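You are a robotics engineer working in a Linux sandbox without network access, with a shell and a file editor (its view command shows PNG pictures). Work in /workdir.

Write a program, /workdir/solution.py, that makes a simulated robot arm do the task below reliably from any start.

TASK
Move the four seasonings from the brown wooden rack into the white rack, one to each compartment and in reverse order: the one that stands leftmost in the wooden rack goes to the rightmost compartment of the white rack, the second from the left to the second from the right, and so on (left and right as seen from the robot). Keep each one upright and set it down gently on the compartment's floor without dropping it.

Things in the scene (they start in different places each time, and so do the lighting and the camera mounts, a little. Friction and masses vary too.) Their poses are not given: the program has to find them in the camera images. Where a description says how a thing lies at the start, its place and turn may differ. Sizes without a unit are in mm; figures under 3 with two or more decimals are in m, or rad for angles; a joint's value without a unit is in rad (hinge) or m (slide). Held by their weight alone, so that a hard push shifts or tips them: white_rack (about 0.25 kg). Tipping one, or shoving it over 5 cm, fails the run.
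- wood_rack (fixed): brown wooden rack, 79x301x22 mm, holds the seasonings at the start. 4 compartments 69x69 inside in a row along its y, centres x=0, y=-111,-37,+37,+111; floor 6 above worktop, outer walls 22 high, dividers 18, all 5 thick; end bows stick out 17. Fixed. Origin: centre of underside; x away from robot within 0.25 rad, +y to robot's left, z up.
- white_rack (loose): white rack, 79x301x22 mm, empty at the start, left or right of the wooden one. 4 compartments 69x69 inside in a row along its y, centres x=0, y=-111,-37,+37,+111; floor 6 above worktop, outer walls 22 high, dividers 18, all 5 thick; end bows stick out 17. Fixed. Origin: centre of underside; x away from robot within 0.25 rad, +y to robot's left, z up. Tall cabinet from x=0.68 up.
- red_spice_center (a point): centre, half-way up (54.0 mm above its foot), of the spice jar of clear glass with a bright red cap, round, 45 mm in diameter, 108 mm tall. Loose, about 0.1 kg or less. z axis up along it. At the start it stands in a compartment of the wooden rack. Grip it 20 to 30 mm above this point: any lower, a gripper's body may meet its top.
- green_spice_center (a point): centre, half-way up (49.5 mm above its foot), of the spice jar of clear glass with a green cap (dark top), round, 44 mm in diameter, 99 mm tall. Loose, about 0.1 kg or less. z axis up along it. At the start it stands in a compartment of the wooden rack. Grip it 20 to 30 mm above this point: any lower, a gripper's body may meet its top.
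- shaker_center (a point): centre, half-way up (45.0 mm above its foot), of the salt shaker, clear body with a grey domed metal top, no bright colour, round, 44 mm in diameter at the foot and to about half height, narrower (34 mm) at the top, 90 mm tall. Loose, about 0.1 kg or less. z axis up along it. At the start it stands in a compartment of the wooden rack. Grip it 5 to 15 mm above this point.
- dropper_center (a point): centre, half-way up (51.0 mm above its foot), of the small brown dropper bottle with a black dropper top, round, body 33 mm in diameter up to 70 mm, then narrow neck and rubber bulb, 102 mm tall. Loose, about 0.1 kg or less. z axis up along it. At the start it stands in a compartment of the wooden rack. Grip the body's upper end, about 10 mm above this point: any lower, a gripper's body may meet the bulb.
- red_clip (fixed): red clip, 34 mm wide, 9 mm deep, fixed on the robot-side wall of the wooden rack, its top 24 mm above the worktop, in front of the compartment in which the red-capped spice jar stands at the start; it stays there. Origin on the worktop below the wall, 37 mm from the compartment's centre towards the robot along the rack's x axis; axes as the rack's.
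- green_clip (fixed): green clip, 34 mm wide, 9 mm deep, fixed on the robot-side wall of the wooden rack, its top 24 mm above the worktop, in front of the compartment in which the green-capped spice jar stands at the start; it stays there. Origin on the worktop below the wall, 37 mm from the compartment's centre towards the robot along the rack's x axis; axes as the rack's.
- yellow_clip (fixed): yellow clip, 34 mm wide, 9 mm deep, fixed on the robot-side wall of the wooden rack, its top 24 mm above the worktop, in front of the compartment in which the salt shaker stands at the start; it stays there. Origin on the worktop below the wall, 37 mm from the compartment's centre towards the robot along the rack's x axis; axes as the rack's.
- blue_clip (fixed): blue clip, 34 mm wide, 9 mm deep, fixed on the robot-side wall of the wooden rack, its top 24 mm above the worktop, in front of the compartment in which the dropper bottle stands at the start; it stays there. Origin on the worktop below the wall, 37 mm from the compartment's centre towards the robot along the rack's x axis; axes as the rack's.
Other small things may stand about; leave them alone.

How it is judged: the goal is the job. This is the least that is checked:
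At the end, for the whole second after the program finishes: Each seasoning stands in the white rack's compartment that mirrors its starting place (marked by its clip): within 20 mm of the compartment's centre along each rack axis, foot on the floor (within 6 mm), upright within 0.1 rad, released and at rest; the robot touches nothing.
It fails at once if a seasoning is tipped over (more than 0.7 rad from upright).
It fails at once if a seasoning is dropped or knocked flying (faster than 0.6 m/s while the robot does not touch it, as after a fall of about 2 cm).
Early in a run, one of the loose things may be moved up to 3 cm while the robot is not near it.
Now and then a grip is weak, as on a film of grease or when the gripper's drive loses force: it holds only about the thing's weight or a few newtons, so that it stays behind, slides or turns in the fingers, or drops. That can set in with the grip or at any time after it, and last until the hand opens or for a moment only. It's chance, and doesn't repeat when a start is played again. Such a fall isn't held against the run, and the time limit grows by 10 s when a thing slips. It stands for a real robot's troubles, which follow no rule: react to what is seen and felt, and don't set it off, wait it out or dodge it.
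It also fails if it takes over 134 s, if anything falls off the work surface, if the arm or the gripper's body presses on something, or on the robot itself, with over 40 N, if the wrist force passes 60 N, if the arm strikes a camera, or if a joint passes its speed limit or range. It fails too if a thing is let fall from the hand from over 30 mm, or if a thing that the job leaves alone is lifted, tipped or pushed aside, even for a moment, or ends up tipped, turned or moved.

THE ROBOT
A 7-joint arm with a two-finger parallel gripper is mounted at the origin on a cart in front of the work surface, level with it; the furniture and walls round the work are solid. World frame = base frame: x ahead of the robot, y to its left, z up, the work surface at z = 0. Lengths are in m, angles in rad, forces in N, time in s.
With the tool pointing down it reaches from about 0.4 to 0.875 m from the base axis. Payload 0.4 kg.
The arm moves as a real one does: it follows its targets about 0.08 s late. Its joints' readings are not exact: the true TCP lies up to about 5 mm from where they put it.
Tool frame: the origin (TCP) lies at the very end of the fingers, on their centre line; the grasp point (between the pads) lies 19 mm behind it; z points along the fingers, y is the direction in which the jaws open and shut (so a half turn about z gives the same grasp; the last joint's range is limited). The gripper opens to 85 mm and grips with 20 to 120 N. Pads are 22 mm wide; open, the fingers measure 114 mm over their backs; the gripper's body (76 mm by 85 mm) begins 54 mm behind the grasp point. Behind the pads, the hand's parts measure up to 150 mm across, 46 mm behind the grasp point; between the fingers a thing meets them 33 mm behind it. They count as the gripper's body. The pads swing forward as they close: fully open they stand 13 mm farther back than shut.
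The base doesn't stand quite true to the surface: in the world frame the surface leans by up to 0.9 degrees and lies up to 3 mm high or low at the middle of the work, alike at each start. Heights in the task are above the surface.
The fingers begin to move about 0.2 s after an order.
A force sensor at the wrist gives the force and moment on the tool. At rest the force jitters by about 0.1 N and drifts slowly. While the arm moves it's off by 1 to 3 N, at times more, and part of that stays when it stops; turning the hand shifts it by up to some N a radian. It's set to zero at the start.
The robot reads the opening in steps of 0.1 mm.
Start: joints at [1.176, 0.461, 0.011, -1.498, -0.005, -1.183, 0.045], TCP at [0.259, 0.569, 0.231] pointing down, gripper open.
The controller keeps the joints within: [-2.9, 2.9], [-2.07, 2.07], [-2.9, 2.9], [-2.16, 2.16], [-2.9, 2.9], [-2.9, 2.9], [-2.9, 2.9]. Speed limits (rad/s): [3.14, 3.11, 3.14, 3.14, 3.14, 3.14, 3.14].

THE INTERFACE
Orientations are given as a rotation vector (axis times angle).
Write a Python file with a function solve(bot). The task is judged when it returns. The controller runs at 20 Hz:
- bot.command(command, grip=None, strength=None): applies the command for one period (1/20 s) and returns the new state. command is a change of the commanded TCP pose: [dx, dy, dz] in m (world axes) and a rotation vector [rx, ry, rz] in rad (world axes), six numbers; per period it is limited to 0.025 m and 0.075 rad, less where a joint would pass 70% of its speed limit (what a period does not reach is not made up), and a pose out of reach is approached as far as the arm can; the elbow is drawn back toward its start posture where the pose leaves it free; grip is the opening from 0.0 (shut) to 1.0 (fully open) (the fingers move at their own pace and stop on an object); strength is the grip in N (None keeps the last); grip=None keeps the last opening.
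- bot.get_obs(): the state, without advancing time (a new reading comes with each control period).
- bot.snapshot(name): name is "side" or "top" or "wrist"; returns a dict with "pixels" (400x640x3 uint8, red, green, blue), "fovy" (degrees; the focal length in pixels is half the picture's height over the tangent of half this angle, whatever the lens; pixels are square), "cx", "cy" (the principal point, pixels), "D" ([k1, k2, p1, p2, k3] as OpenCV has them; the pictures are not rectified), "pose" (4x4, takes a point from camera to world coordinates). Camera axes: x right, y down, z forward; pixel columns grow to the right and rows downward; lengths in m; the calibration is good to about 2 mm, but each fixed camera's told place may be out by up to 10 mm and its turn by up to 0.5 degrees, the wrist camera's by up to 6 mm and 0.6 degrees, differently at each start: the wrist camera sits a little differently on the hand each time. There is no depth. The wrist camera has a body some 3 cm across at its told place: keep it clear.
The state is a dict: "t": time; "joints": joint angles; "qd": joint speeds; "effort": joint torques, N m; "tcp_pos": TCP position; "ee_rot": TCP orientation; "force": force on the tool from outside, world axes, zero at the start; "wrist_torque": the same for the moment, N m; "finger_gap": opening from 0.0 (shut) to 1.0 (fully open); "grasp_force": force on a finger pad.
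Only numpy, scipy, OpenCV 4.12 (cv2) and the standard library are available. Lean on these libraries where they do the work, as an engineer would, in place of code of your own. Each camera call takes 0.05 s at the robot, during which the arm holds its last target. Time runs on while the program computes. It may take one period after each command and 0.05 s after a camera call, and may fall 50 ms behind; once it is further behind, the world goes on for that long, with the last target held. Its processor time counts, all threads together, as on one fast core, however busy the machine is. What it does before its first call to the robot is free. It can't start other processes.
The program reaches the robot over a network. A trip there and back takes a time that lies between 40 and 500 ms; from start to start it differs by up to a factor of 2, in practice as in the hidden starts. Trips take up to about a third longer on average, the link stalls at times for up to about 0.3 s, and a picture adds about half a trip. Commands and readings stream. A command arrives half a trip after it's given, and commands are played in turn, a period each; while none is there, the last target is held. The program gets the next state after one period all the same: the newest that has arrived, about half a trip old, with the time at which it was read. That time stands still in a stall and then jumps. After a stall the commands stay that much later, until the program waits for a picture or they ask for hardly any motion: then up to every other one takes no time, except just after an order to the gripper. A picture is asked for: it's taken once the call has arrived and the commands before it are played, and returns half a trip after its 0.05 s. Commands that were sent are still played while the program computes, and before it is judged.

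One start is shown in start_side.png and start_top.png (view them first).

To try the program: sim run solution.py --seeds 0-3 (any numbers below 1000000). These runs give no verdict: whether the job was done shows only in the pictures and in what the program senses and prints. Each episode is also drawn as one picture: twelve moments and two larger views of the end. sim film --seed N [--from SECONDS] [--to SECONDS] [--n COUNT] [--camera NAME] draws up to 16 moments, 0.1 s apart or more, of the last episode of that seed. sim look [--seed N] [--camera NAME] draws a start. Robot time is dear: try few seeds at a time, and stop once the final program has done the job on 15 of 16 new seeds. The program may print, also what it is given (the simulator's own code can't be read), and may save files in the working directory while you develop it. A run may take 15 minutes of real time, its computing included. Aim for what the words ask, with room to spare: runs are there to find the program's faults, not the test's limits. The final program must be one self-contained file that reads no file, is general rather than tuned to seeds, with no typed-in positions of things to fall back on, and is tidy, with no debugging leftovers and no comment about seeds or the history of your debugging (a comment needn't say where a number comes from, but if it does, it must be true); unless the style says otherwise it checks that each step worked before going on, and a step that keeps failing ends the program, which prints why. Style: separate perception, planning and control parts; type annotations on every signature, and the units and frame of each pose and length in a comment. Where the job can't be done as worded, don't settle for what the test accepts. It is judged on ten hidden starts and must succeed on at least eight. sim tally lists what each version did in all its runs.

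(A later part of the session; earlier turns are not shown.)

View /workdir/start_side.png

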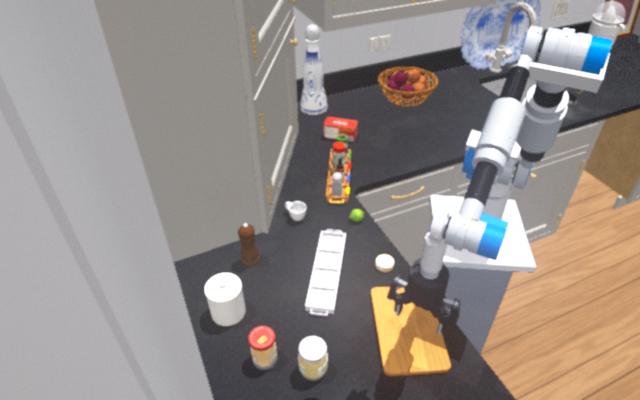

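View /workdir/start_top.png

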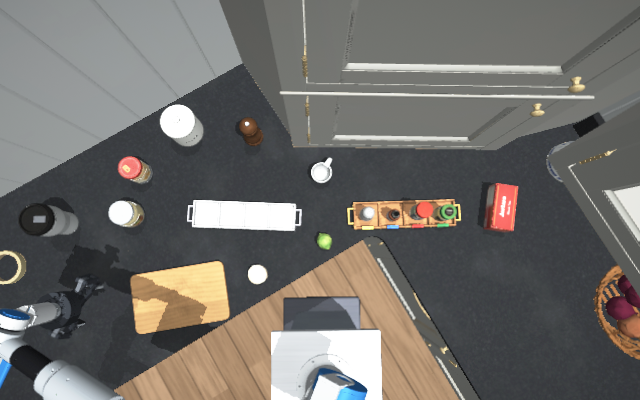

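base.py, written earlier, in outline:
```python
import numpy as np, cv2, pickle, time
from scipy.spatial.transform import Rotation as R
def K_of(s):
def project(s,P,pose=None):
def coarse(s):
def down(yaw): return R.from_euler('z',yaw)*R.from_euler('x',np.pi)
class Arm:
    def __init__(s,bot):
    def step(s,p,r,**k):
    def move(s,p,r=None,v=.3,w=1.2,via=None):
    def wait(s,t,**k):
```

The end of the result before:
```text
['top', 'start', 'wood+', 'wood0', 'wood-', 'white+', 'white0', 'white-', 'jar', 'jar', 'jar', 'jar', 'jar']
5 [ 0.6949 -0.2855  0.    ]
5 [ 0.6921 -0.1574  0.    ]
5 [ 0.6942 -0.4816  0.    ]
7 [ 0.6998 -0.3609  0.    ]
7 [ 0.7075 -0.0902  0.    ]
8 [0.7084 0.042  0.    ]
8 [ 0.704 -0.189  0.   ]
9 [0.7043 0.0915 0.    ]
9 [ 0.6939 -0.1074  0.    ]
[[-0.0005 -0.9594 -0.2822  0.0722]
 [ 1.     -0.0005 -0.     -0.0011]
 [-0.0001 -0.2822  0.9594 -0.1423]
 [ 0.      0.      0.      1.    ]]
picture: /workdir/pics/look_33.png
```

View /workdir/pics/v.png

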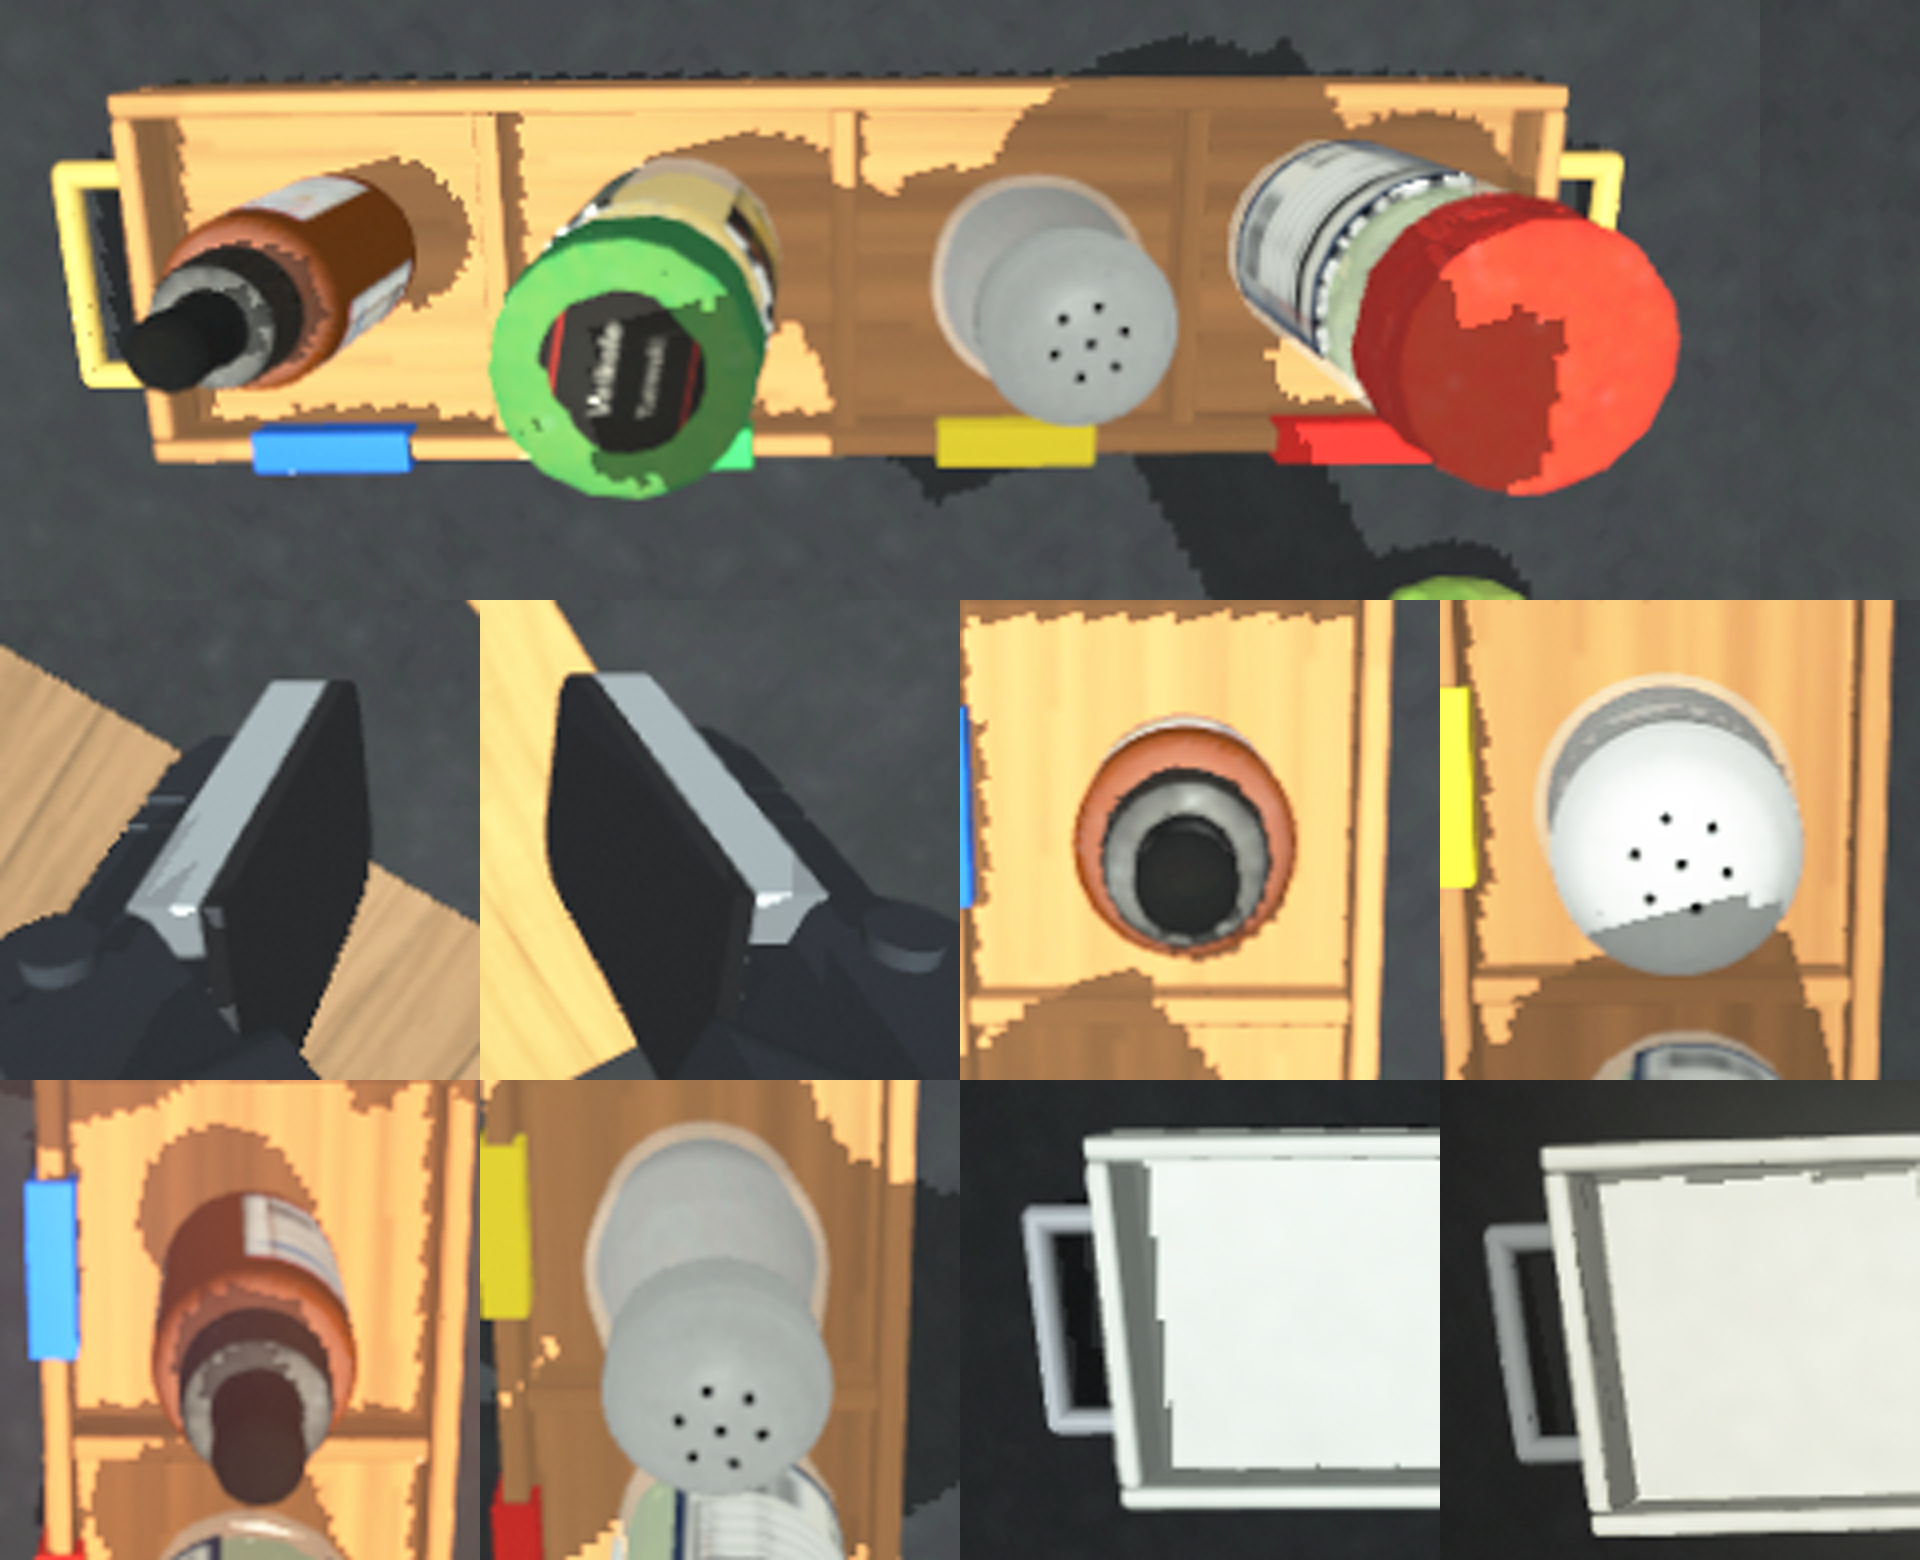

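```bash
cd /workdir; cat > m2.py <<'E'
import pickle,glob,cv2,numpy as np
from base import *
from scipy.optimize import minimize
from scipy.ndimage import map_coordinates as mc
np.set_printoptions(precision=4,suppress=True,linewidth=200)
D=[pickle.load(open(f,'rb')) for f in sorted(glob.glob('data/p1_*'))]
s=D[2][1][1];T=np.eye(4);T[:3,:3]=R.from_rotvec(s['obs']['ee_rot']).as_matrix();T[:3,3]=s['obs']['tcp_pos']; M=np.linalg.inv(T)@s['pose']
for uv in [(197.6,274.6),(211.1,274.6),(161.3,331.6),(180.1,331.6),(459.1,272.9),(472.1,272.9),(498.3,327.9),(516.6,328.6)]:
    n=cv2.undistortPoints(np.array([[uv]],'f8'),K_of(s),np.array(s['D']))[0,0]; d=M[:3,:3]@np.r_[n,1]; print(M[:3,3]+d*(.011-M[0,3])/d[0])
def model(g):
    yi,yo,zt,zb=g; P=[];N=[]
    for sg in (-1,1):
        for a,b,nn,k in (((yi,zt),(yi,zb),(1,0),12),((yo,zt),(yo,zb),(-1,0),12),((yi,zt),(yo,zt),(0,-1),5)):
            for t in np.linspace(.1,.9,k):
                P.append((.011,sg*(a[0]+t*(b[0]-a[0])),a[1]+t*(b[1]-a[1]))); N.append((0,sg*nn[0],nn[1]))
    return np.array(P),np.array(N)
def fit(im,g):
    L=cv2.GaussianBlur(np.log(im.mean(2)+10).astype('f4'),(0,0),.8); gx=cv2.Sobel(L,-1,1,0)/8; gy=cv2.Sobel(L,-1,0,1)/8
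    P,N=model(g); u=project(s,P,M); t=project(s,P+.001*np.cross(N,[1,0,0]),M)-u; n=t[:,::-1]*[1,-1]; n/=np.linalg.norm(n,axis=1)[:,None]
    n*=np.sign(((project(s,P+.001*N,M)-u)*n).sum(1))[:,None]; tip=N[:,2]!=0
    def sc(d):
        u=project(s,P-d[...,None,:],M); c=[u[...,1],u[...,0]]; e=mc(gx,c,order=1)*n[:,0]+mc(gy,c,order=1)*n[:,1]; e=np.where(tip,abs(e),e); return (e/(abs(e)+.1)).mean(-1)
    a=np.arange(-8,8.1,1)*1e-3; G=np.stack(np.meshgrid(a,a,a),-1).reshape(-1,3); d=G[sc(G).argmax()]
    a=np.arange(-1.5,1.6,.25)*1e-3; G=d+np.stack(np.meshgrid(a,a,a),-1).reshape(-1,3); S=sc(G); return G[S.argmax()],S.max()
ims=[cv2.imread(f'pics/look_{i}.png') for i in range(5,21)]
for g in [(.0445,.0495,-.013,-.05),(.0445,.0492,-.013,-.05),(.0445,.0498,-.013,-.05)]:
    r=[fit(i,g) for i in ims]; d=np.array([x[0] for x in r])*1e3; print(g,d.mean(0),d.std(0),np.mean([x[1] for x in r]))
print(np.c_[d,[x[1] for x in r]])
for k in (1,2): print(np.array([np.r_[fit(x['pixels'],g)]*[1e3,1e3,1e3,1] for x in D[k][1][1:]]))
for p,o in D[2][2][130:175]: print(round(o['t'],3),p,(o['tcp_pos']-p)*1e3,o['force'])
E
python3 m2.py
```

```text
[ 0.011  -0.0441 -0.0246]
[ 0.011  -0.0395 -0.0246]
[ 0.011  -0.0437 -0.0569]
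[ 0.011  -0.0387 -0.0568]
[ 0.011   0.0459 -0.0235]
[ 0.011   0.0504 -0.0236]
[ 0.011   0.0457 -0.0554]
[ 0.011   0.0505 -0.0559]
(0.0445, 0.0495, -0.013, -0.05) [ 0.6406 -0.3281  4.75  ] [2.6545 2.3991 2.5418] 0.712118143780468
(0.0445, 0.0492, -0.013, -0.05) [ 0.4219 -0.3281  5.1094] [2.6409 2.323  2.5387] 0.6939996223225289
(0.0445, 0.0498, -0.013, -0.05) [ 0.8438 -0.3281  4.3594] [2.6382 2.3991 2.4478] 0.714001779079332
[[ 3.75    2.5     0.      0.7273]
 [ 4.75   -2.75    1.25    0.7633]
 [-2.     -1.      6.75    0.7033]
 [ 0.25   -4.25    5.5     0.7023]
 [ 2.75   -2.75    3.75    0.6529]
 [-1.      4.25    7.      0.6525]
 [ 3.25    0.      6.      0.6557]
 [-3.5     0.      6.5     0.7201]
 [ 3.5    -2.      6.75    0.7251]
 [ 1.75    2.      2.5     0.695 ]
 [-0.25   -1.75    5.      0.7255]
 [-1.75   -1.25    4.5     0.7332]
 [ 2.25   -2.      1.25    0.7239]
 [ 1.25   -1.75    8.      0.7781]
 [-4.25    3.25    0.75    0.72  ]
 [ 2.75    2.25    4.25    0.7458]]
[[2.5    2.75   4.     0.7211]
 [2.25   2.75   4.25   0.7198]
 [2.25   2.75   4.25   0.7465]
 [2.5    2.75   4.     0.7464]
 [2.25   2.75   4.25   0.7146]
 [2.5    2.75   4.     0.6862]
 [2.5    2.75   4.     0.7189]
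 [2.25   2.75   3.75   0.7113]
 [2.25   2.75   4.25   0.7195]
 [2.25   2.75   4.25   0.7175]
 [2.25   2.75   4.25   0.7199]
 [2.25   2.75   4.25   0.7206]]
[[ 3.25   -3.5     4.75    0.7447]
 [ 3.25   -3.5     4.75    0.7579]
 [ 3.25   -3.5     4.75    0.7066]
 [ 3.25   -3.5     4.75    0.7287]
 [ 3.25   -3.5     5.25    0.6811]
 [ 3.25   -3.5     4.75    0.6988]
 [ 3.25   -3.5     4.75    0.6986]
 [ 3.25   -3.5     4.75    0.6922]
 [ 3.25   -3.5     4.75    0.6804]
 [ 3.25   -3.5     4.75    0.6747]
 [ 3.25   -3.5     4.75    0.7394]
 [ 3.25   -3.5     4.75    0.7413]]
7.375 [0.5203 0.1183 0.2005] [-0.2728 -0.0743 -1.7868] [ 1.0963 -0.9523 -0.2339]
7.425 [0.5204 0.1184 0.2009] [-0.4419 -0.1208 -2.0031] [ 0.3961 -0.7864 -0.2214]
7.475 [0.5207 0.1187 0.2014] [-0.4803 -0.1739 -2.0067] [ 0.8286 -0.7364 -0.1315]
7.525 [0.521 0.119 0.202] [-0.6237 -0.3514 -2.0927] [ 1.0844 -0.6018 -0.0804]
7.575 [0.5213 0.1193 0.2027] [-0.9842 -0.6458 -2.3966] [ 1.3389 -0.6265 -0.5063]
7.625 [0.5217 0.1197 0.2035] [-1.8188 -1.1245 -3.0352] [ 0.6179 -0.9193 -0.7425]
7.675 [0.5222 0.1202 0.2044] [-2.7197 -1.6415 -3.8717] [ 0.0653 -1.0633 -0.5271]
7.725 [0.5227 0.1207 0.2053] [-3.1181 -2.0241 -4.3037] [ 0.1411 -0.6316 -0.871 ]
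7.775 [0.5232 0.1212 0.2064] [-3.0999 -2.1687 -4.4104] [ 0.635  -0.6707 -0.3199]
7.825 [0.5238 0.1218 0.2075] [-2.9914 -2.3502 -4.2621] [ 0.9958 -0.5417 -0.6137]
7.875 [0.5244 0.1224 0.2087] [-2.9091 -2.679  -3.9587] [ 1.0182 -0.4411  0.3633]
7.925 [0.525 0.123 0.21 ] [-2.8997 -2.8324 -3.5842] [0.4568 0.0149 0.7022]
7.975 [0.5257 0.1237 0.2113] [-2.8921 -2.9603 -3.1257] [-0.0361 -1.6045 -0.4386]
8.025 [0.5263 0.1243 0.2127] [-2.8745 -3.0336 -2.5854] [ 0.5848 -1.2073 -1.1871]
8.075 [0.5271 0.1251 0.2141] [-2.8499 -3.0606 -1.9674] [ 0.6437 -0.4005 -0.5464]
8.125 [0.5278 0.1258 0.2155] [-2.8188 -3.0906 -1.4423] [-0.2103 -1.384   0.387 ]
8.175 [0.5285 0.1265 0.217 ] [-2.8039 -3.1223 -1.2248] [-0.2598 -0.857   0.0789]
8.225 [0.5293 0.1273 0.2185] [-2.8286 -3.1506 -1.2102] [ 0.0329 -1.113   0.6276]
8.275 [0.53  0.128 0.22 ] [-2.8721 -3.1786 -1.2765] [ 0.8298 -1.6206 -0.2323]
8.325 [0.5307 0.1287 0.2215] [-2.8977 -3.194  -1.3385] [ 0.5455 -3.3575  0.563 ]
8.375 [0.5315 0.1295 0.223 ] [-2.9026 -3.1913 -1.3753] [-0.0104 -2.8901 -0.2292]
8.425 [0.5322 0.1302 0.2245] [-2.8906 -3.192  -1.3704] [ 0.1829 -2.2633  0.4658]
8.475 [0.5329 0.1309 0.2259] [-2.8683 -3.1756 -1.3364] [-0.4778 -2.2526  0.3298]
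8.525 [0.5337 0.1317 0.2273] [-2.8285 -3.1597 -1.284 ] [ 0.0227 -0.8693 -0.7737]
8.575 [0.5343 0.1323 0.2287] [-2.7864 -3.1173 -1.2113] [ 0.4507 -2.3108 -1.1894]
8.625 [0.535 0.133 0.23 ] [-2.7381 -3.0838 -1.1236] [ 0.1933 -3.4899 -0.9921]
8.675 [0.5356 0.1336 0.2313] [-2.6602 -3.0377 -0.9977] [ 0.4393 -2.6568 -0.9029]
8.725 [0.5362 0.1342 0.2325] [-2.5922 -2.9707 -0.8693] [ 1.1117 -1.9237  0.5995]
8.775 [0.5368 0.1348 0.2336] [-2.5118 -2.9059 -0.7265] [ 1.8138 -2.1826 -0.2695]
8.825 [0.5373 0.1353 0.2347] [-2.4171 -2.8344 -0.5593] [-0.06   -1.6414 -1.5478]
8.875 [0.5378 0.1358 0.2356] [-2.3242 -2.745  -0.3762] [-0.3824 -2.1134 -1.1501]
8.925 [0.5383 0.1363 0.2365] [-2.2112 -2.6491 -0.1745] [-0.7787 -2.3466  0.4669]
8.975 [0.5387 0.1367 0.2373] [-2.0928 -2.5471  0.0426] [-0.2798 -3.0794  0.7182]
9.025 [0.539 0.137 0.238] [-1.9715 -2.432   0.2645] [-0.3882 -2.4601  0.5487]
9.075 [0.5393 0.1373 0.2386] [-1.8422 -2.3198  0.5054] [-0.4839 -2.6582  0.2783]
9.125 [0.5396 0.1376 0.2391] [-1.7056 -2.3221  0.7837] [-0.0188 -2.3703  0.4058]
9.175 [0.5397 0.1377 0.2395] [-1.6155 -2.3067  1.0737] [-0.2372 -2.2497 -0.0932]
9.225 [0.5399 0.1379 0.2398] [-1.5658 -2.3076  1.3006] [-0.6208 -2.3207 -0.6227]
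9.275 [0.54   0.138  0.2399] [-1.6127 -2.0604  1.4082] [-0.2546 -2.2414  0.5211]
9.325 [0.54  0.138 0.24 ] [-1.6651 -1.4543  1.3286] [-0.0768 -1.9986 -0.0587]
9.375 [0.54  0.138 0.24 ] [-1.557  -0.8125  1.2147] [-0.1874 -1.9899  0.007 ]
9.425 [0.54  0.138 0.24 ] [-1.2619 -0.2316  0.9935] [-0.3034 -1.947   0.3084]
9.475 [0.54  0.138 0.24 ] [-0.9733  0.1354  0.5988] [-0.2647 -2.2858 -0.0014]
9.525 [0.54  0.138 0.24 ] [-0.6653  0.3346  0.1733] [-0.218  -2.0831 -0.3869]
9.575 [0.54  0.138 0.24 ] [-0.3432  0.4328 -0.238 ] [-0.1673 -2.217  -0.2458]
```

```bash
cd /workdir; for s in $(seq 26 49); do sim look --seed $s --camera wrist; done | tail -1
cat > perc.py <<'E'
"""Move four seasonings from the wooden rack into the white rack, in reverse order.

Lengths are in m, angles in rad, forces in N and times in s.
World frame: the robot's base, x ahead, y left, z up.
Tool frame: origin at the fingertips (TCP), z along the fingers, y along the jaws' travel; the
wrist camera sits on its +x side. The hand's yaw is the world azimuth of the tool's x axis.
Rack frame: origin at the centre of the underside, x away from the robot, y along the row, z up.
"""
from __future__ import annotations

import itertools
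from dataclasses import dataclass, replace
from typing import Any, Callable

import cv2
import numpy as np
from scipy.optimize import least_squares, linear_sum_assignment
from scipy.spatial.transform import Rotation

Array = np.ndarray

# ------------------------------------------------------------------------------------------------
# Known geometry
# ------------------------------------------------------------------------------------------------

RACK_HALF = np.array([0.0395, 0.1505])          # m, half outer size along the rack's x and y
RACK_RIM = 0.022                                # m, rack z of the walls' top
RACK_FLOOR = 0.006                              # m, rack z of the compartments' floor
SLOT_Y = (-0.111, -0.037, 0.037, 0.111)         # m, rack y of the compartments' centres
CLIP_X, CLIP_Z = -0.037, 0.024                  # m, rack x and z of the clips' top
CABINET_X = 0.68                                # m, world x at which the cabinet begins

# The grey strip on the camera's side of each finger pad, hand fully open (m, tool frame).
STRIP_X, STRIP_Y, STRIP_Z = 0.011, (0.0445, 0.0498), (-0.013, -0.050)


@dataclass(frozen=True)
class Seasoning:
    """One seasoning. Lengths in m; heights are above its foot."""
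    name: str
    clip_hue: float                             # OpenCV hue (0..180) of its clip
    height: float
    radius: float                               # at its widest
    grip_height: float                          # where the grasp point goes
    grip_width: float                           # its width there
    rings: tuple[tuple[float, float], ...]      # (radius, height) of the circles seen from above


SEASONINGS = (
    Seasoning("red spice jar", 0, 0.108, 0.0225, 0.083, 0.045, ((0.0225, 0.107),)),
    Seasoning("green spice jar", 68, 0.099, 0.022, 0.077, 0.044, ((0.021, 0.098), (0.013, 0.099))),
    Seasoning("salt shaker", 28, 0.090, 0.022, 0.055, 0.042, ((0.017, 0.078),)),
    Seasoning("dropper bottle", 108, 0.102, 0.0165, 0.062, 0.033,
              ((0.0165, 0.060), (0.011, 0.080), (0.006, 0.097))),
)


@dataclass(frozen=True)
class Rack:
    """Pose of a rack: origin (m, world) and the turn of its axes about world z (rad)."""
    origin: Array
    yaw: float

    def to_world(self, points: Array) -> Array:
        """Points (..., 3) from the rack frame into the world frame, m."""
        return np.asarray(points) @ yaw_matrix(self.yaw).T + self.origin

    def slot(self, index: int) -> Array:
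        """Centre of a compartment's floor (m, world); index 0 is the rightmost."""
        return self.to_world(np.array([0.0, SLOT_Y[index], RACK_FLOOR]))


class StepFailed(Exception):
    """A step did not have the result it should have had."""


def yaw_matrix(yaw: float) -> Array:
    """Rotation matrix of a turn by yaw (rad) about z."""
    return Rotation.from_euler("z", yaw).as_matrix()


# ------------------------------------------------------------------------------------------------
# Perception
# ------------------------------------------------------------------------------------------------

@dataclass(frozen=True)
class View:
    """An undistorted picture, its camera matrix and the camera's pose (4x4, m) in some frame."""
    rgb: Array
    matrix: Array
    pose: Array

    @staticmethod
    def from_snapshot(shot: dict[str, Any]) -> View:
        """Undistort a snapshot; the pose is the told one, in the world frame."""
        focal = shot["pixels"].shape[0] / 2 / np.tan(np.radians(shot["fovy"]) / 2)
        matrix = np.array([[focal, 0, shot["cx"]], [0, focal, shot["cy"]], [0, 0, 1]])
        rgb = cv2.undistort(shot["pixels"], matrix, np.asarray(shot["D"], float))
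        return View(rgb, matrix, np.array(shot["pose"], float))

    def project(self, points: Array) -> Array:
        """Pixels (..., 2) of points (..., 3) given in the frame of the pose, m."""
        rays = (points - self.pose[:3, 3]) @ (self.pose[:3, :3] @ self.matrix.T)
        return rays[..., :2] / rays[..., 2:]

    def edge_normals(self, points: Array, tangents: Array) -> Array:
        """Unit picture normals (n, 2) of edges through points (n, 3) along tangents (n, 3)."""
        along = self.project(points + 1e-3 * tangents) - self.project(points)
        return along[:, ::-1] * [1, -1] / np.linalg.norm(along, axis=1, keepdims=True)

    def log_brightness(self) -> Array:
        """Smoothed log of the brightest channel; steps in it hardly depend on the exposure."""
        return cv2.GaussianBlur(np.log(self.rgb.max(axis=2) + np.float32(10)), (0, 0), 0.8)

    def edge_directions(self) -> Array:
        """Per pixel (cos 2a, sin 2a) of the colour edge's normal angle a, faded where it is flat."""
        image = cv2.GaussianBlur(np.log(self.rgb + np.float32(20)), (0, 0), 0.8)
        gx, gy = gradient(image)
        xx, yy, xy = (gx * gx).sum(axis=2), (gy * gy).sum(axis=2), (gx * gy).sum(axis=2)
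        strength = np.sqrt(xx + yy) + 1e-6
        return np.dstack([xx - yy, 2 * xy]) / (strength * (strength + 0.04))[..., None]


def gradient(image: Array) -> tuple[Array, Array]:
    """Change per pixel along columns and along rows."""
    return cv2.Sobel(image, -1, 1, 0, scale=1 / 8), cv2.Sobel(image, -1, 0, 1, scale=1 / 8)


def sample(image: Array, pixels: Array) -> Array:
    """Interpolated values of an image at pixels (m, n, 2); zero outside it."""
    return cv2.remap(image, pixels.astype(np.float32), None, cv2.INTER_LINEAR)


def grid_search(score: Callable[[Array], Array], reach: Array, step: Array) -> tuple[Array, float]:
    """The offset within +-reach that maximises score, found coarse to fine, and its score."""
    best = np.zeros(len(reach))
    for span, pitch in ((reach, step), (step, step / 4)):
        axes = [np.arange(-s, s + p / 2, p) for s, p in zip(span, pitch)]
        offsets = best + np.stack(np.meshgrid(*axes), axis=-1).reshape(-1, len(reach))
        scores = score(offsets)
        best = offsets[scores.argmax()]
    return best, float(scores.max())


def measure_mount_error(view: View) -> Array:
    """True minus told place of the wrist camera (m, tool frame), from the open hand's pad strips.

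    The view's pose is in the tool frame.
    """
    (inner, outer), (tip, base) = STRIP_Y, STRIP_Z
    points, tangents, inwards = [], [], []
    for side in (-1, 1):
        for start, end, count in (((inner, tip), (inner, base), 12), ((outer, tip), (outer, base), 12),
                                  ((inner, tip), (outer, tip), 5)):
            a, b = (np.array([STRIP_X, side * y, z]) for y, z in (start, end))
            line = a + np.linspace(0.1, 0.9, count)[:, None] * (b - a)
            points.append(line)
            tangents.append(np.tile((b - a) / np.linalg.norm(b - a), (count, 1)))
            inwards.append([STRIP_X, side * (inner + outer) / 2, (tip + base) / 2] - line)
    points, tangents, inwards = np.vstack(points), np.vstack(tangents), np.vstack(inwards)
    normals = view.edge_normals(points, tangents)
    towards_strip = view.project(points + inwards) - view.project(points)
    normals *= np.sign((normals * towards_strip).sum(axis=1, keepdims=True))
    at_tip = tangents[:, 2] == 0                # what lies beyond the tip may be brighter or darker
    slope = np.dstack(gradient(view.log_brightness()))

    def score(errors: Array) -> Array:
        step = (sample(slope, view.project(points - errors[:, None])) * normals).sum(axis=2)
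        step = np.where(at_tip, np.abs(step), step)
        return (step / (np.abs(step) + 0.1)).mean(axis=1)

    error, quality = grid_search(score, np.full(3, 0.009), np.full(3, 0.001))
    if quality < 0.4:
        raise StepFailed("the finger pads are not seen in the wrist picture")
    return error


def rectify(view: View, xs: Array, ys: Array, z: float) -> Array:
    """HSV picture of the level plane at height z; rows follow xs, columns ys (m, world)."""
    points = np.stack(np.broadcast_arrays(xs[:, None], ys[None, :], z), axis=-1)
    return cv2.cvtColor(sample(view.rgb, view.project(points)), cv2.COLOR_RGB2HSV)


def clip_masks(hsv: Array) -> list[Array]:
    """For each seasoning, the pixels that have the colour of its clip."""
    hue, saturation, value = cv2.split(hsv.astype(np.float32))
    vivid = (saturation > 100) & (value > 70)
    masks = []
    for thing in SEASONINGS:
        distance = np.abs((hue - thing.clip_hue + 90) % 180 - 90)
        masks.append((vivid & (distance < (6 if thing.clip_hue < 45 else 15))).astype(np.float32))
    return masks


def find_rack(view: View, wooden: bool) -> Rack:
    """Rough pose of a rack from the top camera: a bar of its size and colour on the dark worktop."""
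    pitch = 0.004
    xs, ys = np.arange(0.30, CABINET_X + 0.06, pitch), np.arange(-0.65, 0.65, pitch)
    hsv = rectify(view, xs, ys, RACK_RIM)
    saturation, value = hsv[..., 1], hsv[..., 2]
    pale = (saturation < 60) & (value > 140)
    coloured = (saturation > 80) & (value > 70)
    body = (coloured if wooden else pale).astype(np.float32)
    clips = clip_masks(hsv)
    dx, dy = np.meshgrid(np.arange(-26, 27) * pitch, np.arange(-46, 47) * pitch, indexing="ij")

    def mean_over(mask: Array, region: Array) -> Array:
        return cv2.filter2D(mask, -1, (region / region.sum()).astype(np.float32))

    best_score, best = -np.inf, None
    for yaw in np.arange(-0.36, 0.37, 0.03):
        u, v = dx * np.cos(yaw) + dy * np.sin(yaw), dy * np.cos(yaw) - dx * np.sin(yaw)
        inside = (np.abs(u) < RACK_HALF[0]) & (np.abs(v) < RACK_HALF[1])
        border = (np.abs(u) < RACK_HALF[0] + 0.016) & (np.abs(v) < RACK_HALF[1] + 0.016) & ~inside
        flanks = [mean_over(body, border & (side * u > RACK_HALF[0])) for side in (-1, 1)]
        score = mean_over(body, inside) - mean_over(body, border) - np.maximum(*flanks)
        if wooden:
            spots = (np.abs(u - CLIP_X) < 0.005) & (np.abs(np.abs(np.abs(v) - 0.074) - 0.037) < 0.017)
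            score += 4 * np.min([mean_over(mask, spots) for mask in clips], axis=0)
        i, j = np.unravel_index(score.argmax(), score.shape)
        if score[i, j] > best_score:
            best_score, best = score[i, j], Rack(np.array([xs[i], ys[j], 0.0]), float(yaw))
    if best_score < 0.4:
        raise StepFailed(f"the {'wooden' if wooden else 'white'} rack is not seen from above")
    return best


def fit_rack(view: View, guess: Rack, reach: float, free_height: bool) -> Rack:
    """Fit the rim's outline, bright inside and dark outside, within reach (m) of the guess."""
    corners = RACK_HALF * np.array([[1, -1], [1, 1], [-1, 1], [-1, -1]])
    outline, tangents = [], []
    for a, b in zip(corners, np.roll(corners, -1, axis=0)):
        length = np.linalg.norm(b - a)
        shares = np.linspace(0.03, 0.97, 40) if length > 0.1 else np.r_[0.03:0.2:8j, 0.8:0.97:8j]
        outline += [[*(a + s * (b - a)), RACK_RIM] for s in shares]     # the end bows are left out
        tangents += [[*(b - a) / length, 0.0]] * len(shares)
    outline, tangents = np.array(outline), np.array(tangents) @ yaw_matrix(guess.yaw).T
    points = guess.to_world(outline)
    normals = view.edge_normals(points, tangents)
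    towards_centre = view.project(points.mean(axis=0)) - view.project(points)
    normals *= np.sign((normals * towards_centre).sum(axis=1, keepdims=True))
    slope = np.dstack(gradient(view.log_brightness()))
    broad_slope = cv2.GaussianBlur(slope, (0, 0), 1.5)

    def placed(changes: Array) -> Array:
        """World outlines (m, n, 3) for changes (m, 4) of x, y, yaw and z."""
        x, y, z = (points - guess.origin).T
        dx, dy, turn, dz = changes.T[..., None]
        cos, sin = np.cos(turn), np.sin(turn)
        return guess.origin + np.stack([x * cos - y * sin + dx, x * sin + y * cos + dy, z + dz], -1)

    def score(changes: Array) -> Array:
        pixels = view.project(placed(np.pad(changes, ((0, 0), (0, 1)))))
        return (sample(broad_slope, pixels) * normals).sum(axis=2).mean(axis=1)

    change, _ = grid_search(score, np.array([reach, reach, 3 * reach]), np.array([0.003, 0.003, 0.02]))
    change = np.append(change, 0.0)
    stiffness = np.array([1.0, 1.0, 1.0, 10.0 if free_height else 1e5])     # pixels per m or rad
    for window in (5.0, 3.0, 2.0):                                          # pixels
        start = view.project(placed(change[None]))[0]
        shifts = np.arange(-window, window + 0.01, 0.25)
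        steps = (sample(slope, start + shifts[:, None, None] * normals) * normals).sum(axis=2)
        edges = start + shifts[steps.argmax(axis=0), None] * normals
        seen = steps.max(axis=0) > 0.06

        def residuals(trial: Array) -> Array:
            gaps = ((view.project(placed(trial[None]))[0] - edges) * normals).sum(axis=1)
            return np.append(gaps[seen], stiffness * trial)

        change = least_squares(residuals, change, loss="cauchy", f_scale=0.5, x_scale=0.001).x
    if (np.abs(residuals(change)[:-4]) < 1.0).sum() < 0.45 * len(outline):
        raise StepFailed("a rack's outline does not fit the picture")
    return Rack(guess.origin + change[[0, 1, 3]], guess.yaw + change[2])


def read_clips(view: View, rack: Rack) -> dict[Seasoning, int]:
    """The compartment of the wooden rack that each seasoning's clip marks."""
    patch = np.stack(np.meshgrid(np.linspace(-0.005, 0.005, 5), np.linspace(-0.016, 0.016, 12), 0.0), -1)
    points = np.array([[CLIP_X, y, CLIP_Z] for y in SLOT_Y])[:, None] + patch.reshape(-1, 3)
    hsv = cv2.cvtColor(sample(view.rgb, view.project(rack.to_world(points))), cv2.COLOR_RGB2HSV)
    share = np.array([mask.mean(axis=1) for mask in clip_masks(hsv)])
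    things, slots = linear_sum_assignment(share, maximize=True)
    if np.sort(share[things, slots])[1] < 0.2:                  # three clips settle the fourth
        raise StepFailed("the clips' colours cannot be read")
    return {SEASONINGS[thing]: int(slot) for thing, slot in zip(things, slots)}


def locate_standing(view: View, thing: Seasoning, guess: Array, reach: float) -> tuple[Array, float]:
    """Foot (m, world) of a seasoning standing within reach (m) of the guess, and the match, 0..1."""
    angles = np.linspace(0, 2 * np.pi, 48, endpoint=False)
    circle = np.stack([np.cos(angles), np.sin(angles), 0 * angles], axis=1)
    points = guess + np.vstack([radius * circle + [0, 0, z] for radius, z in thing.rings])
    nx, ny = view.edge_normals(points, np.tile(np.cross([0, 0, 1], circle), (len(thing.rings), 1))).T
    expected = np.stack([nx * nx - ny * ny, 2 * nx * ny], axis=1)
    field = view.edge_directions()

    def score(shifts: Array) -> Array:
        pixels = view.project(points + np.pad(shifts, ((0, 0), (0, 1)))[:, None])
        return (sample(field, pixels) * expected).sum(axis=2).mean(axis=1)

    shift, quality = grid_search(score, np.full(2, reach), np.full(2, 0.001))
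    return guess + np.append(shift, 0.0), quality
E
cat > t1.py <<'E'
import pickle,glob,time,sys
from perc import *
import perc
np.set_printoptions(precision=4,suppress=True,linewidth=200)
D=[pickle.load(open(f,'rb')) for f in sorted(glob.glob('data/p1_*'))]
s=D[2][1][1];T=np.eye(4);T[:3,:3]=Rotation.from_rotvec(s['obs']['ee_rot']).as_matrix();T[:3,3]=s['obs']['tcp_pos']; M=np.linalg.inv(T)@s['pose']
perc.STRIP_X,perc.STRIP_Z=.010,(-.0174,-.052)
E=[]
for i in [*range(5,21),*range(34,58)]:
    v=View.from_snapshot({**s,'pose':M,'pixels':cv2.imread(f'pics/look_{i}.png')[:,:,::-1].copy()}); E.append(measure_mount_error(v)*1e3)
E=np.array(E);print(E.mean(0),E.std(0),abs(E).max(0),np.linalg.norm(E,axis=1).max())
top=D[2][1][0]
for i in range(21,33):
    v=View.from_snapshot({**top,'pixels':cv2.imread(f'pics/look_{i}.png')[:,:,::-1].copy()}); t=time.time()
    a,b=find_rack(v,True),find_rack(v,False); a2,b2=fit_rack(v,a,.009,False),fit_rack(v,b,.009,False)
    print(a,a2.origin-a.origin,b,b2.origin-b.origin,list(read_clips(v,a2).values()),round(time.time()-t,2))
for k in (1,2):
    sn=D[k][1]; top=View.from_snapshot(sn[0]); G={'wood':find_rack(top,True),'white':find_rack(top,False)}; print(G)
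    e=measure_mount_error(replace(View.from_snapshot(sn[1]),pose=M)); print(e)
    def V(s):
        v=View.from_snapshot(s); v.pose[:3,3]+=(v.pose@np.linalg.inv(M))[:3,:3]@e; return v
    F={}
    for s in sn[2:8]:
        if s['tag'][-1]=='0': t=time.time();F[s['tag'][:-1]]=fit_rack(V(s),G[s['tag'][:-1]],.036,True); print(s['tag'],F[s['tag'][:-1]],time.time()-t)
    for s in sn[2:8]:
        if s['tag'][-1]!='0':
            try: print(s['tag'],fit_rack(V(s),F[s['tag'][:-1]],.006,False))
            except StepFailed as x: print(x)
    od=read_clips(top,fit_rack(top,G['wood'],.009,False))
    for th,i in od.items():
        for s in (sn[8+i],sn[9+i]):
            p,q=locate_standing(V(s),th,F['wood'].slot(i),.022); print(th.name,p-F['wood'].slot(i),q)
        best=[]
        for r,z in th.rings:
            best.append([round(locate_standing(V(sn[8+i]),replace(th,rings=((r+d*1e-3,z),)),F['wood'].slot(i),.01)[1],2) for d in np.arange(-2,2.1,.5)])
        print(best)
E
python3 t1.py
```

```text
picture: /workdir/pics/look_57.png
[-0.7625 -0.7125 -0.9438] [2.9315 2.3012 2.7769] [6.25 5.25 6.  ] 7.3058195981012295
Rack(origin=array([0.6  , 0.186, 0.   ]), yaw=-0.1499999999999998) [0.001  0.0007 0.    ] Rack(origin=array([ 0.508, -0.174,  0.   ]), yaw=0.21000000000000052) [ 0.0011 -0.0027 -0.    ] [2, 1, 3, 0] 0.6
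Rack(origin=array([0.556, 0.266, 0.   ]), yaw=-0.23999999999999988) [-0.0001 -0.0052  0.    ] Rack(origin=array([ 0.524, -0.194,  0.   ]), yaw=-0.17999999999999983) [ 0.     -0.0014  0.    ] [1, 3, 2, 0] 0.63
Rack(origin=array([ 0.512, -0.126,  0.   ]), yaw=-0.20999999999999985) [ 0.0014  0.0026 -0.    ] Rack(origin=array([0.5  , 0.338, 0.   ]), yaw=-0.20999999999999985) [0.0016 0.0079 0.    ] [0, 1, 2, 3] 0.6
Rack(origin=array([ 0.6  , -0.226,  0.   ]), yaw=-0.11999999999999977) [ 0.0016 -0.0048  0.    ] Rack(origin=array([0.556, 0.298, 0.   ]), yaw=-0.23999999999999988) [-0.0008 -0.0023  0.    ] [0, 1, 2, 3] 0.63
Rack(origin=array([ 0.58 , -0.146,  0.   ]), yaw=0.1800000000000005) [-0.0015  0.0054  0.    ] Rack(origin=array([0.424, 0.326, 0.   ]), yaw=0.12000000000000044) [ 0.0004 -0.0006  0.    ] [0, 2, 1, 3] 0.61
Rack(origin=array([0.576, 0.234, 0.   ]), yaw=-0.23999999999999988) [-0.0001 -0.0031  0.    ] Rack(origin=array([ 0.568, -0.226,  0.   ]), yaw=-0.08999999999999975) [0.0021 0.018  0.    ] [1, 3, 0, 2] 0.6
Rack(origin=array([ 0.532, -0.186,  0.   ]), yaw=-0.08999999999999975) [ 0.0024  0.0016 -0.    ] Rack(origin=array([0.564, 0.194, 0.   ]), yaw=0.1800000000000005) [-0.0001  0.0005 -0.    ] [3, 2, 0, 1] 0.6
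Rack(origin=array([0.548, 0.19 , 0.   ]), yaw=-0.029999999999999694) [ 0.0006 -0.0026  0.    ] Rack(origin=array([ 0.496, -0.25 ,  0.   ]), yaw=0.09000000000000041) [-0.0009  0.0138  0.    ] [0, 1, 2, 3] 0.61
Rack(origin=array([ 0.544, -0.218,  0.   ]), yaw=-0.17999999999999983) [-0.0009 -0.0002  0.    ] Rack(origin=array([0.504, 0.254, 0.   ]), yaw=0.060000000000000386) [ 0.0011 -0.0124 -0.    ] [1, 0, 3, 2] 0.61
Rack(origin=array([ 0.488, -0.214,  0.   ]), yaw=-0.20999999999999985) [-0.0005 -0.0055 -0.    ] Rack(origin=array([0.488, 0.314, 0.   ]), yaw=0.03000000000000036) [ 0.0012 -0.0136 -0.    ] [2, 1, 3, 0] 0.61
Traceback (most recent call last):
  File "/workdir/t1.py", line 15, in <module>
    a,b=find_rack(v,True),find_rack(v,False); a2,b2=fit_rack(v,a,.009,False),fit_rack(v,b,.009,False)
                                                                             ~~~~~~~~^^^^^^^^^^^^^^^^
  File "/workdir/perc.py", line 272, in fit_rack
    raise StepFailed("a rack's outline does not fit the picture")
perc.StepFailed: a rack's outline does not fit the picture
```

```bash
cd /workdir; sed -i 's/fit_rack(v,a,.009,False),fit_rack(v,b,.009,False)/fit_rack(v,a,.012,False),fit_rack(v,b,.030,False)/' t1.py; python3 t1.py 2>&1 | sed 's/Rack(origin=array//g'
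```

```text
[-0.7625 -0.7125 -0.9438] [2.9315 2.3012 2.7769] [6.25 5.25 6.  ] 7.3058195981012295
([0.6  , 0.186, 0.   ]), yaw=-0.1499999999999998) [0.0009 0.0005 0.    ] ([ 0.508, -0.174,  0.   ]), yaw=0.21000000000000052) [ 0.0011 -0.0026 -0.    ] [2, 1, 3, 0] 0.59
([0.556, 0.266, 0.   ]), yaw=-0.23999999999999988) [-0.0002 -0.0054  0.    ] ([ 0.524, -0.194,  0.   ]), yaw=-0.17999999999999983) [-0.002  -0.0038  0.    ] [1, 3, 2, 0] 0.62
([ 0.512, -0.126,  0.   ]), yaw=-0.20999999999999985) [ 0.0014  0.0029 -0.    ] ([0.5  , 0.338, 0.   ]), yaw=-0.20999999999999985) [0.0015 0.0079 0.    ] [0, 1, 2, 3] 0.6
([ 0.6  , -0.226,  0.   ]), yaw=-0.11999999999999977) [0.0021 0.0003 0.    ] ([0.556, 0.298, 0.   ]), yaw=-0.23999999999999988) [-0.0008 -0.0022  0.    ] [0, 1, 2, 3] 0.63
([ 0.58 , -0.146,  0.   ]), yaw=0.1800000000000005) [-0.0015  0.0054  0.    ] ([0.424, 0.326, 0.   ]), yaw=0.12000000000000044) [ 0.0003 -0.0006  0.    ] [0, 2, 1, 3] 0.6
([0.576, 0.234, 0.   ]), yaw=-0.23999999999999988) [-0.0001 -0.0031  0.    ] ([ 0.568, -0.226,  0.   ]), yaw=-0.08999999999999975) [0.0025 0.0231 0.    ] [1, 3, 0, 2] 0.62
([ 0.532, -0.186,  0.   ]), yaw=-0.08999999999999975) [ 0.0024  0.0016 -0.    ] ([0.564, 0.194, 0.   ]), yaw=0.1800000000000005) [-0.0001  0.0005 -0.    ] [3, 2, 0, 1] 0.63
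([0.548, 0.19 , 0.   ]), yaw=-0.029999999999999694) [ 0.0007 -0.0027  0.    ] ([ 0.496, -0.25 ,  0.   ]), yaw=0.09000000000000041) [-0.0013  0.0176  0.    ] [0, 1, 2, 3] 0.62
([ 0.544, -0.218,  0.   ]), yaw=-0.17999999999999983) [-0.0009 -0.0003  0.    ] ([0.504, 0.254, 0.   ]), yaw=0.060000000000000386) [ 0.0011 -0.0124 -0.    ] [1, 0, 3, 2] 0.65
([ 0.488, -0.214,  0.   ]), yaw=-0.20999999999999985) [-0.0005 -0.0056 -0.    ] ([0.488, 0.314, 0.   ]), yaw=0.03000000000000036) [ 0.0012 -0.0136 -0.    ] [2, 1, 3, 0] 0.64
Traceback (most recent call last):
  File "/workdir/t1.py", line 15, in <module>
    a,b=find_rack(v,True),find_rack(v,False); a2,b2=fit_rack(v,a,.012,False),fit_rack(v,b,.030,False)
                                                                             ~~~~~~~~^^^^^^^^^^^^^^^^
  File "/workdir/perc.py", line 272, in fit_rack
    raise StepFailed("a rack's outline does not fit the picture")
perc.StepFailed: a rack's outline does not fit the picture
```

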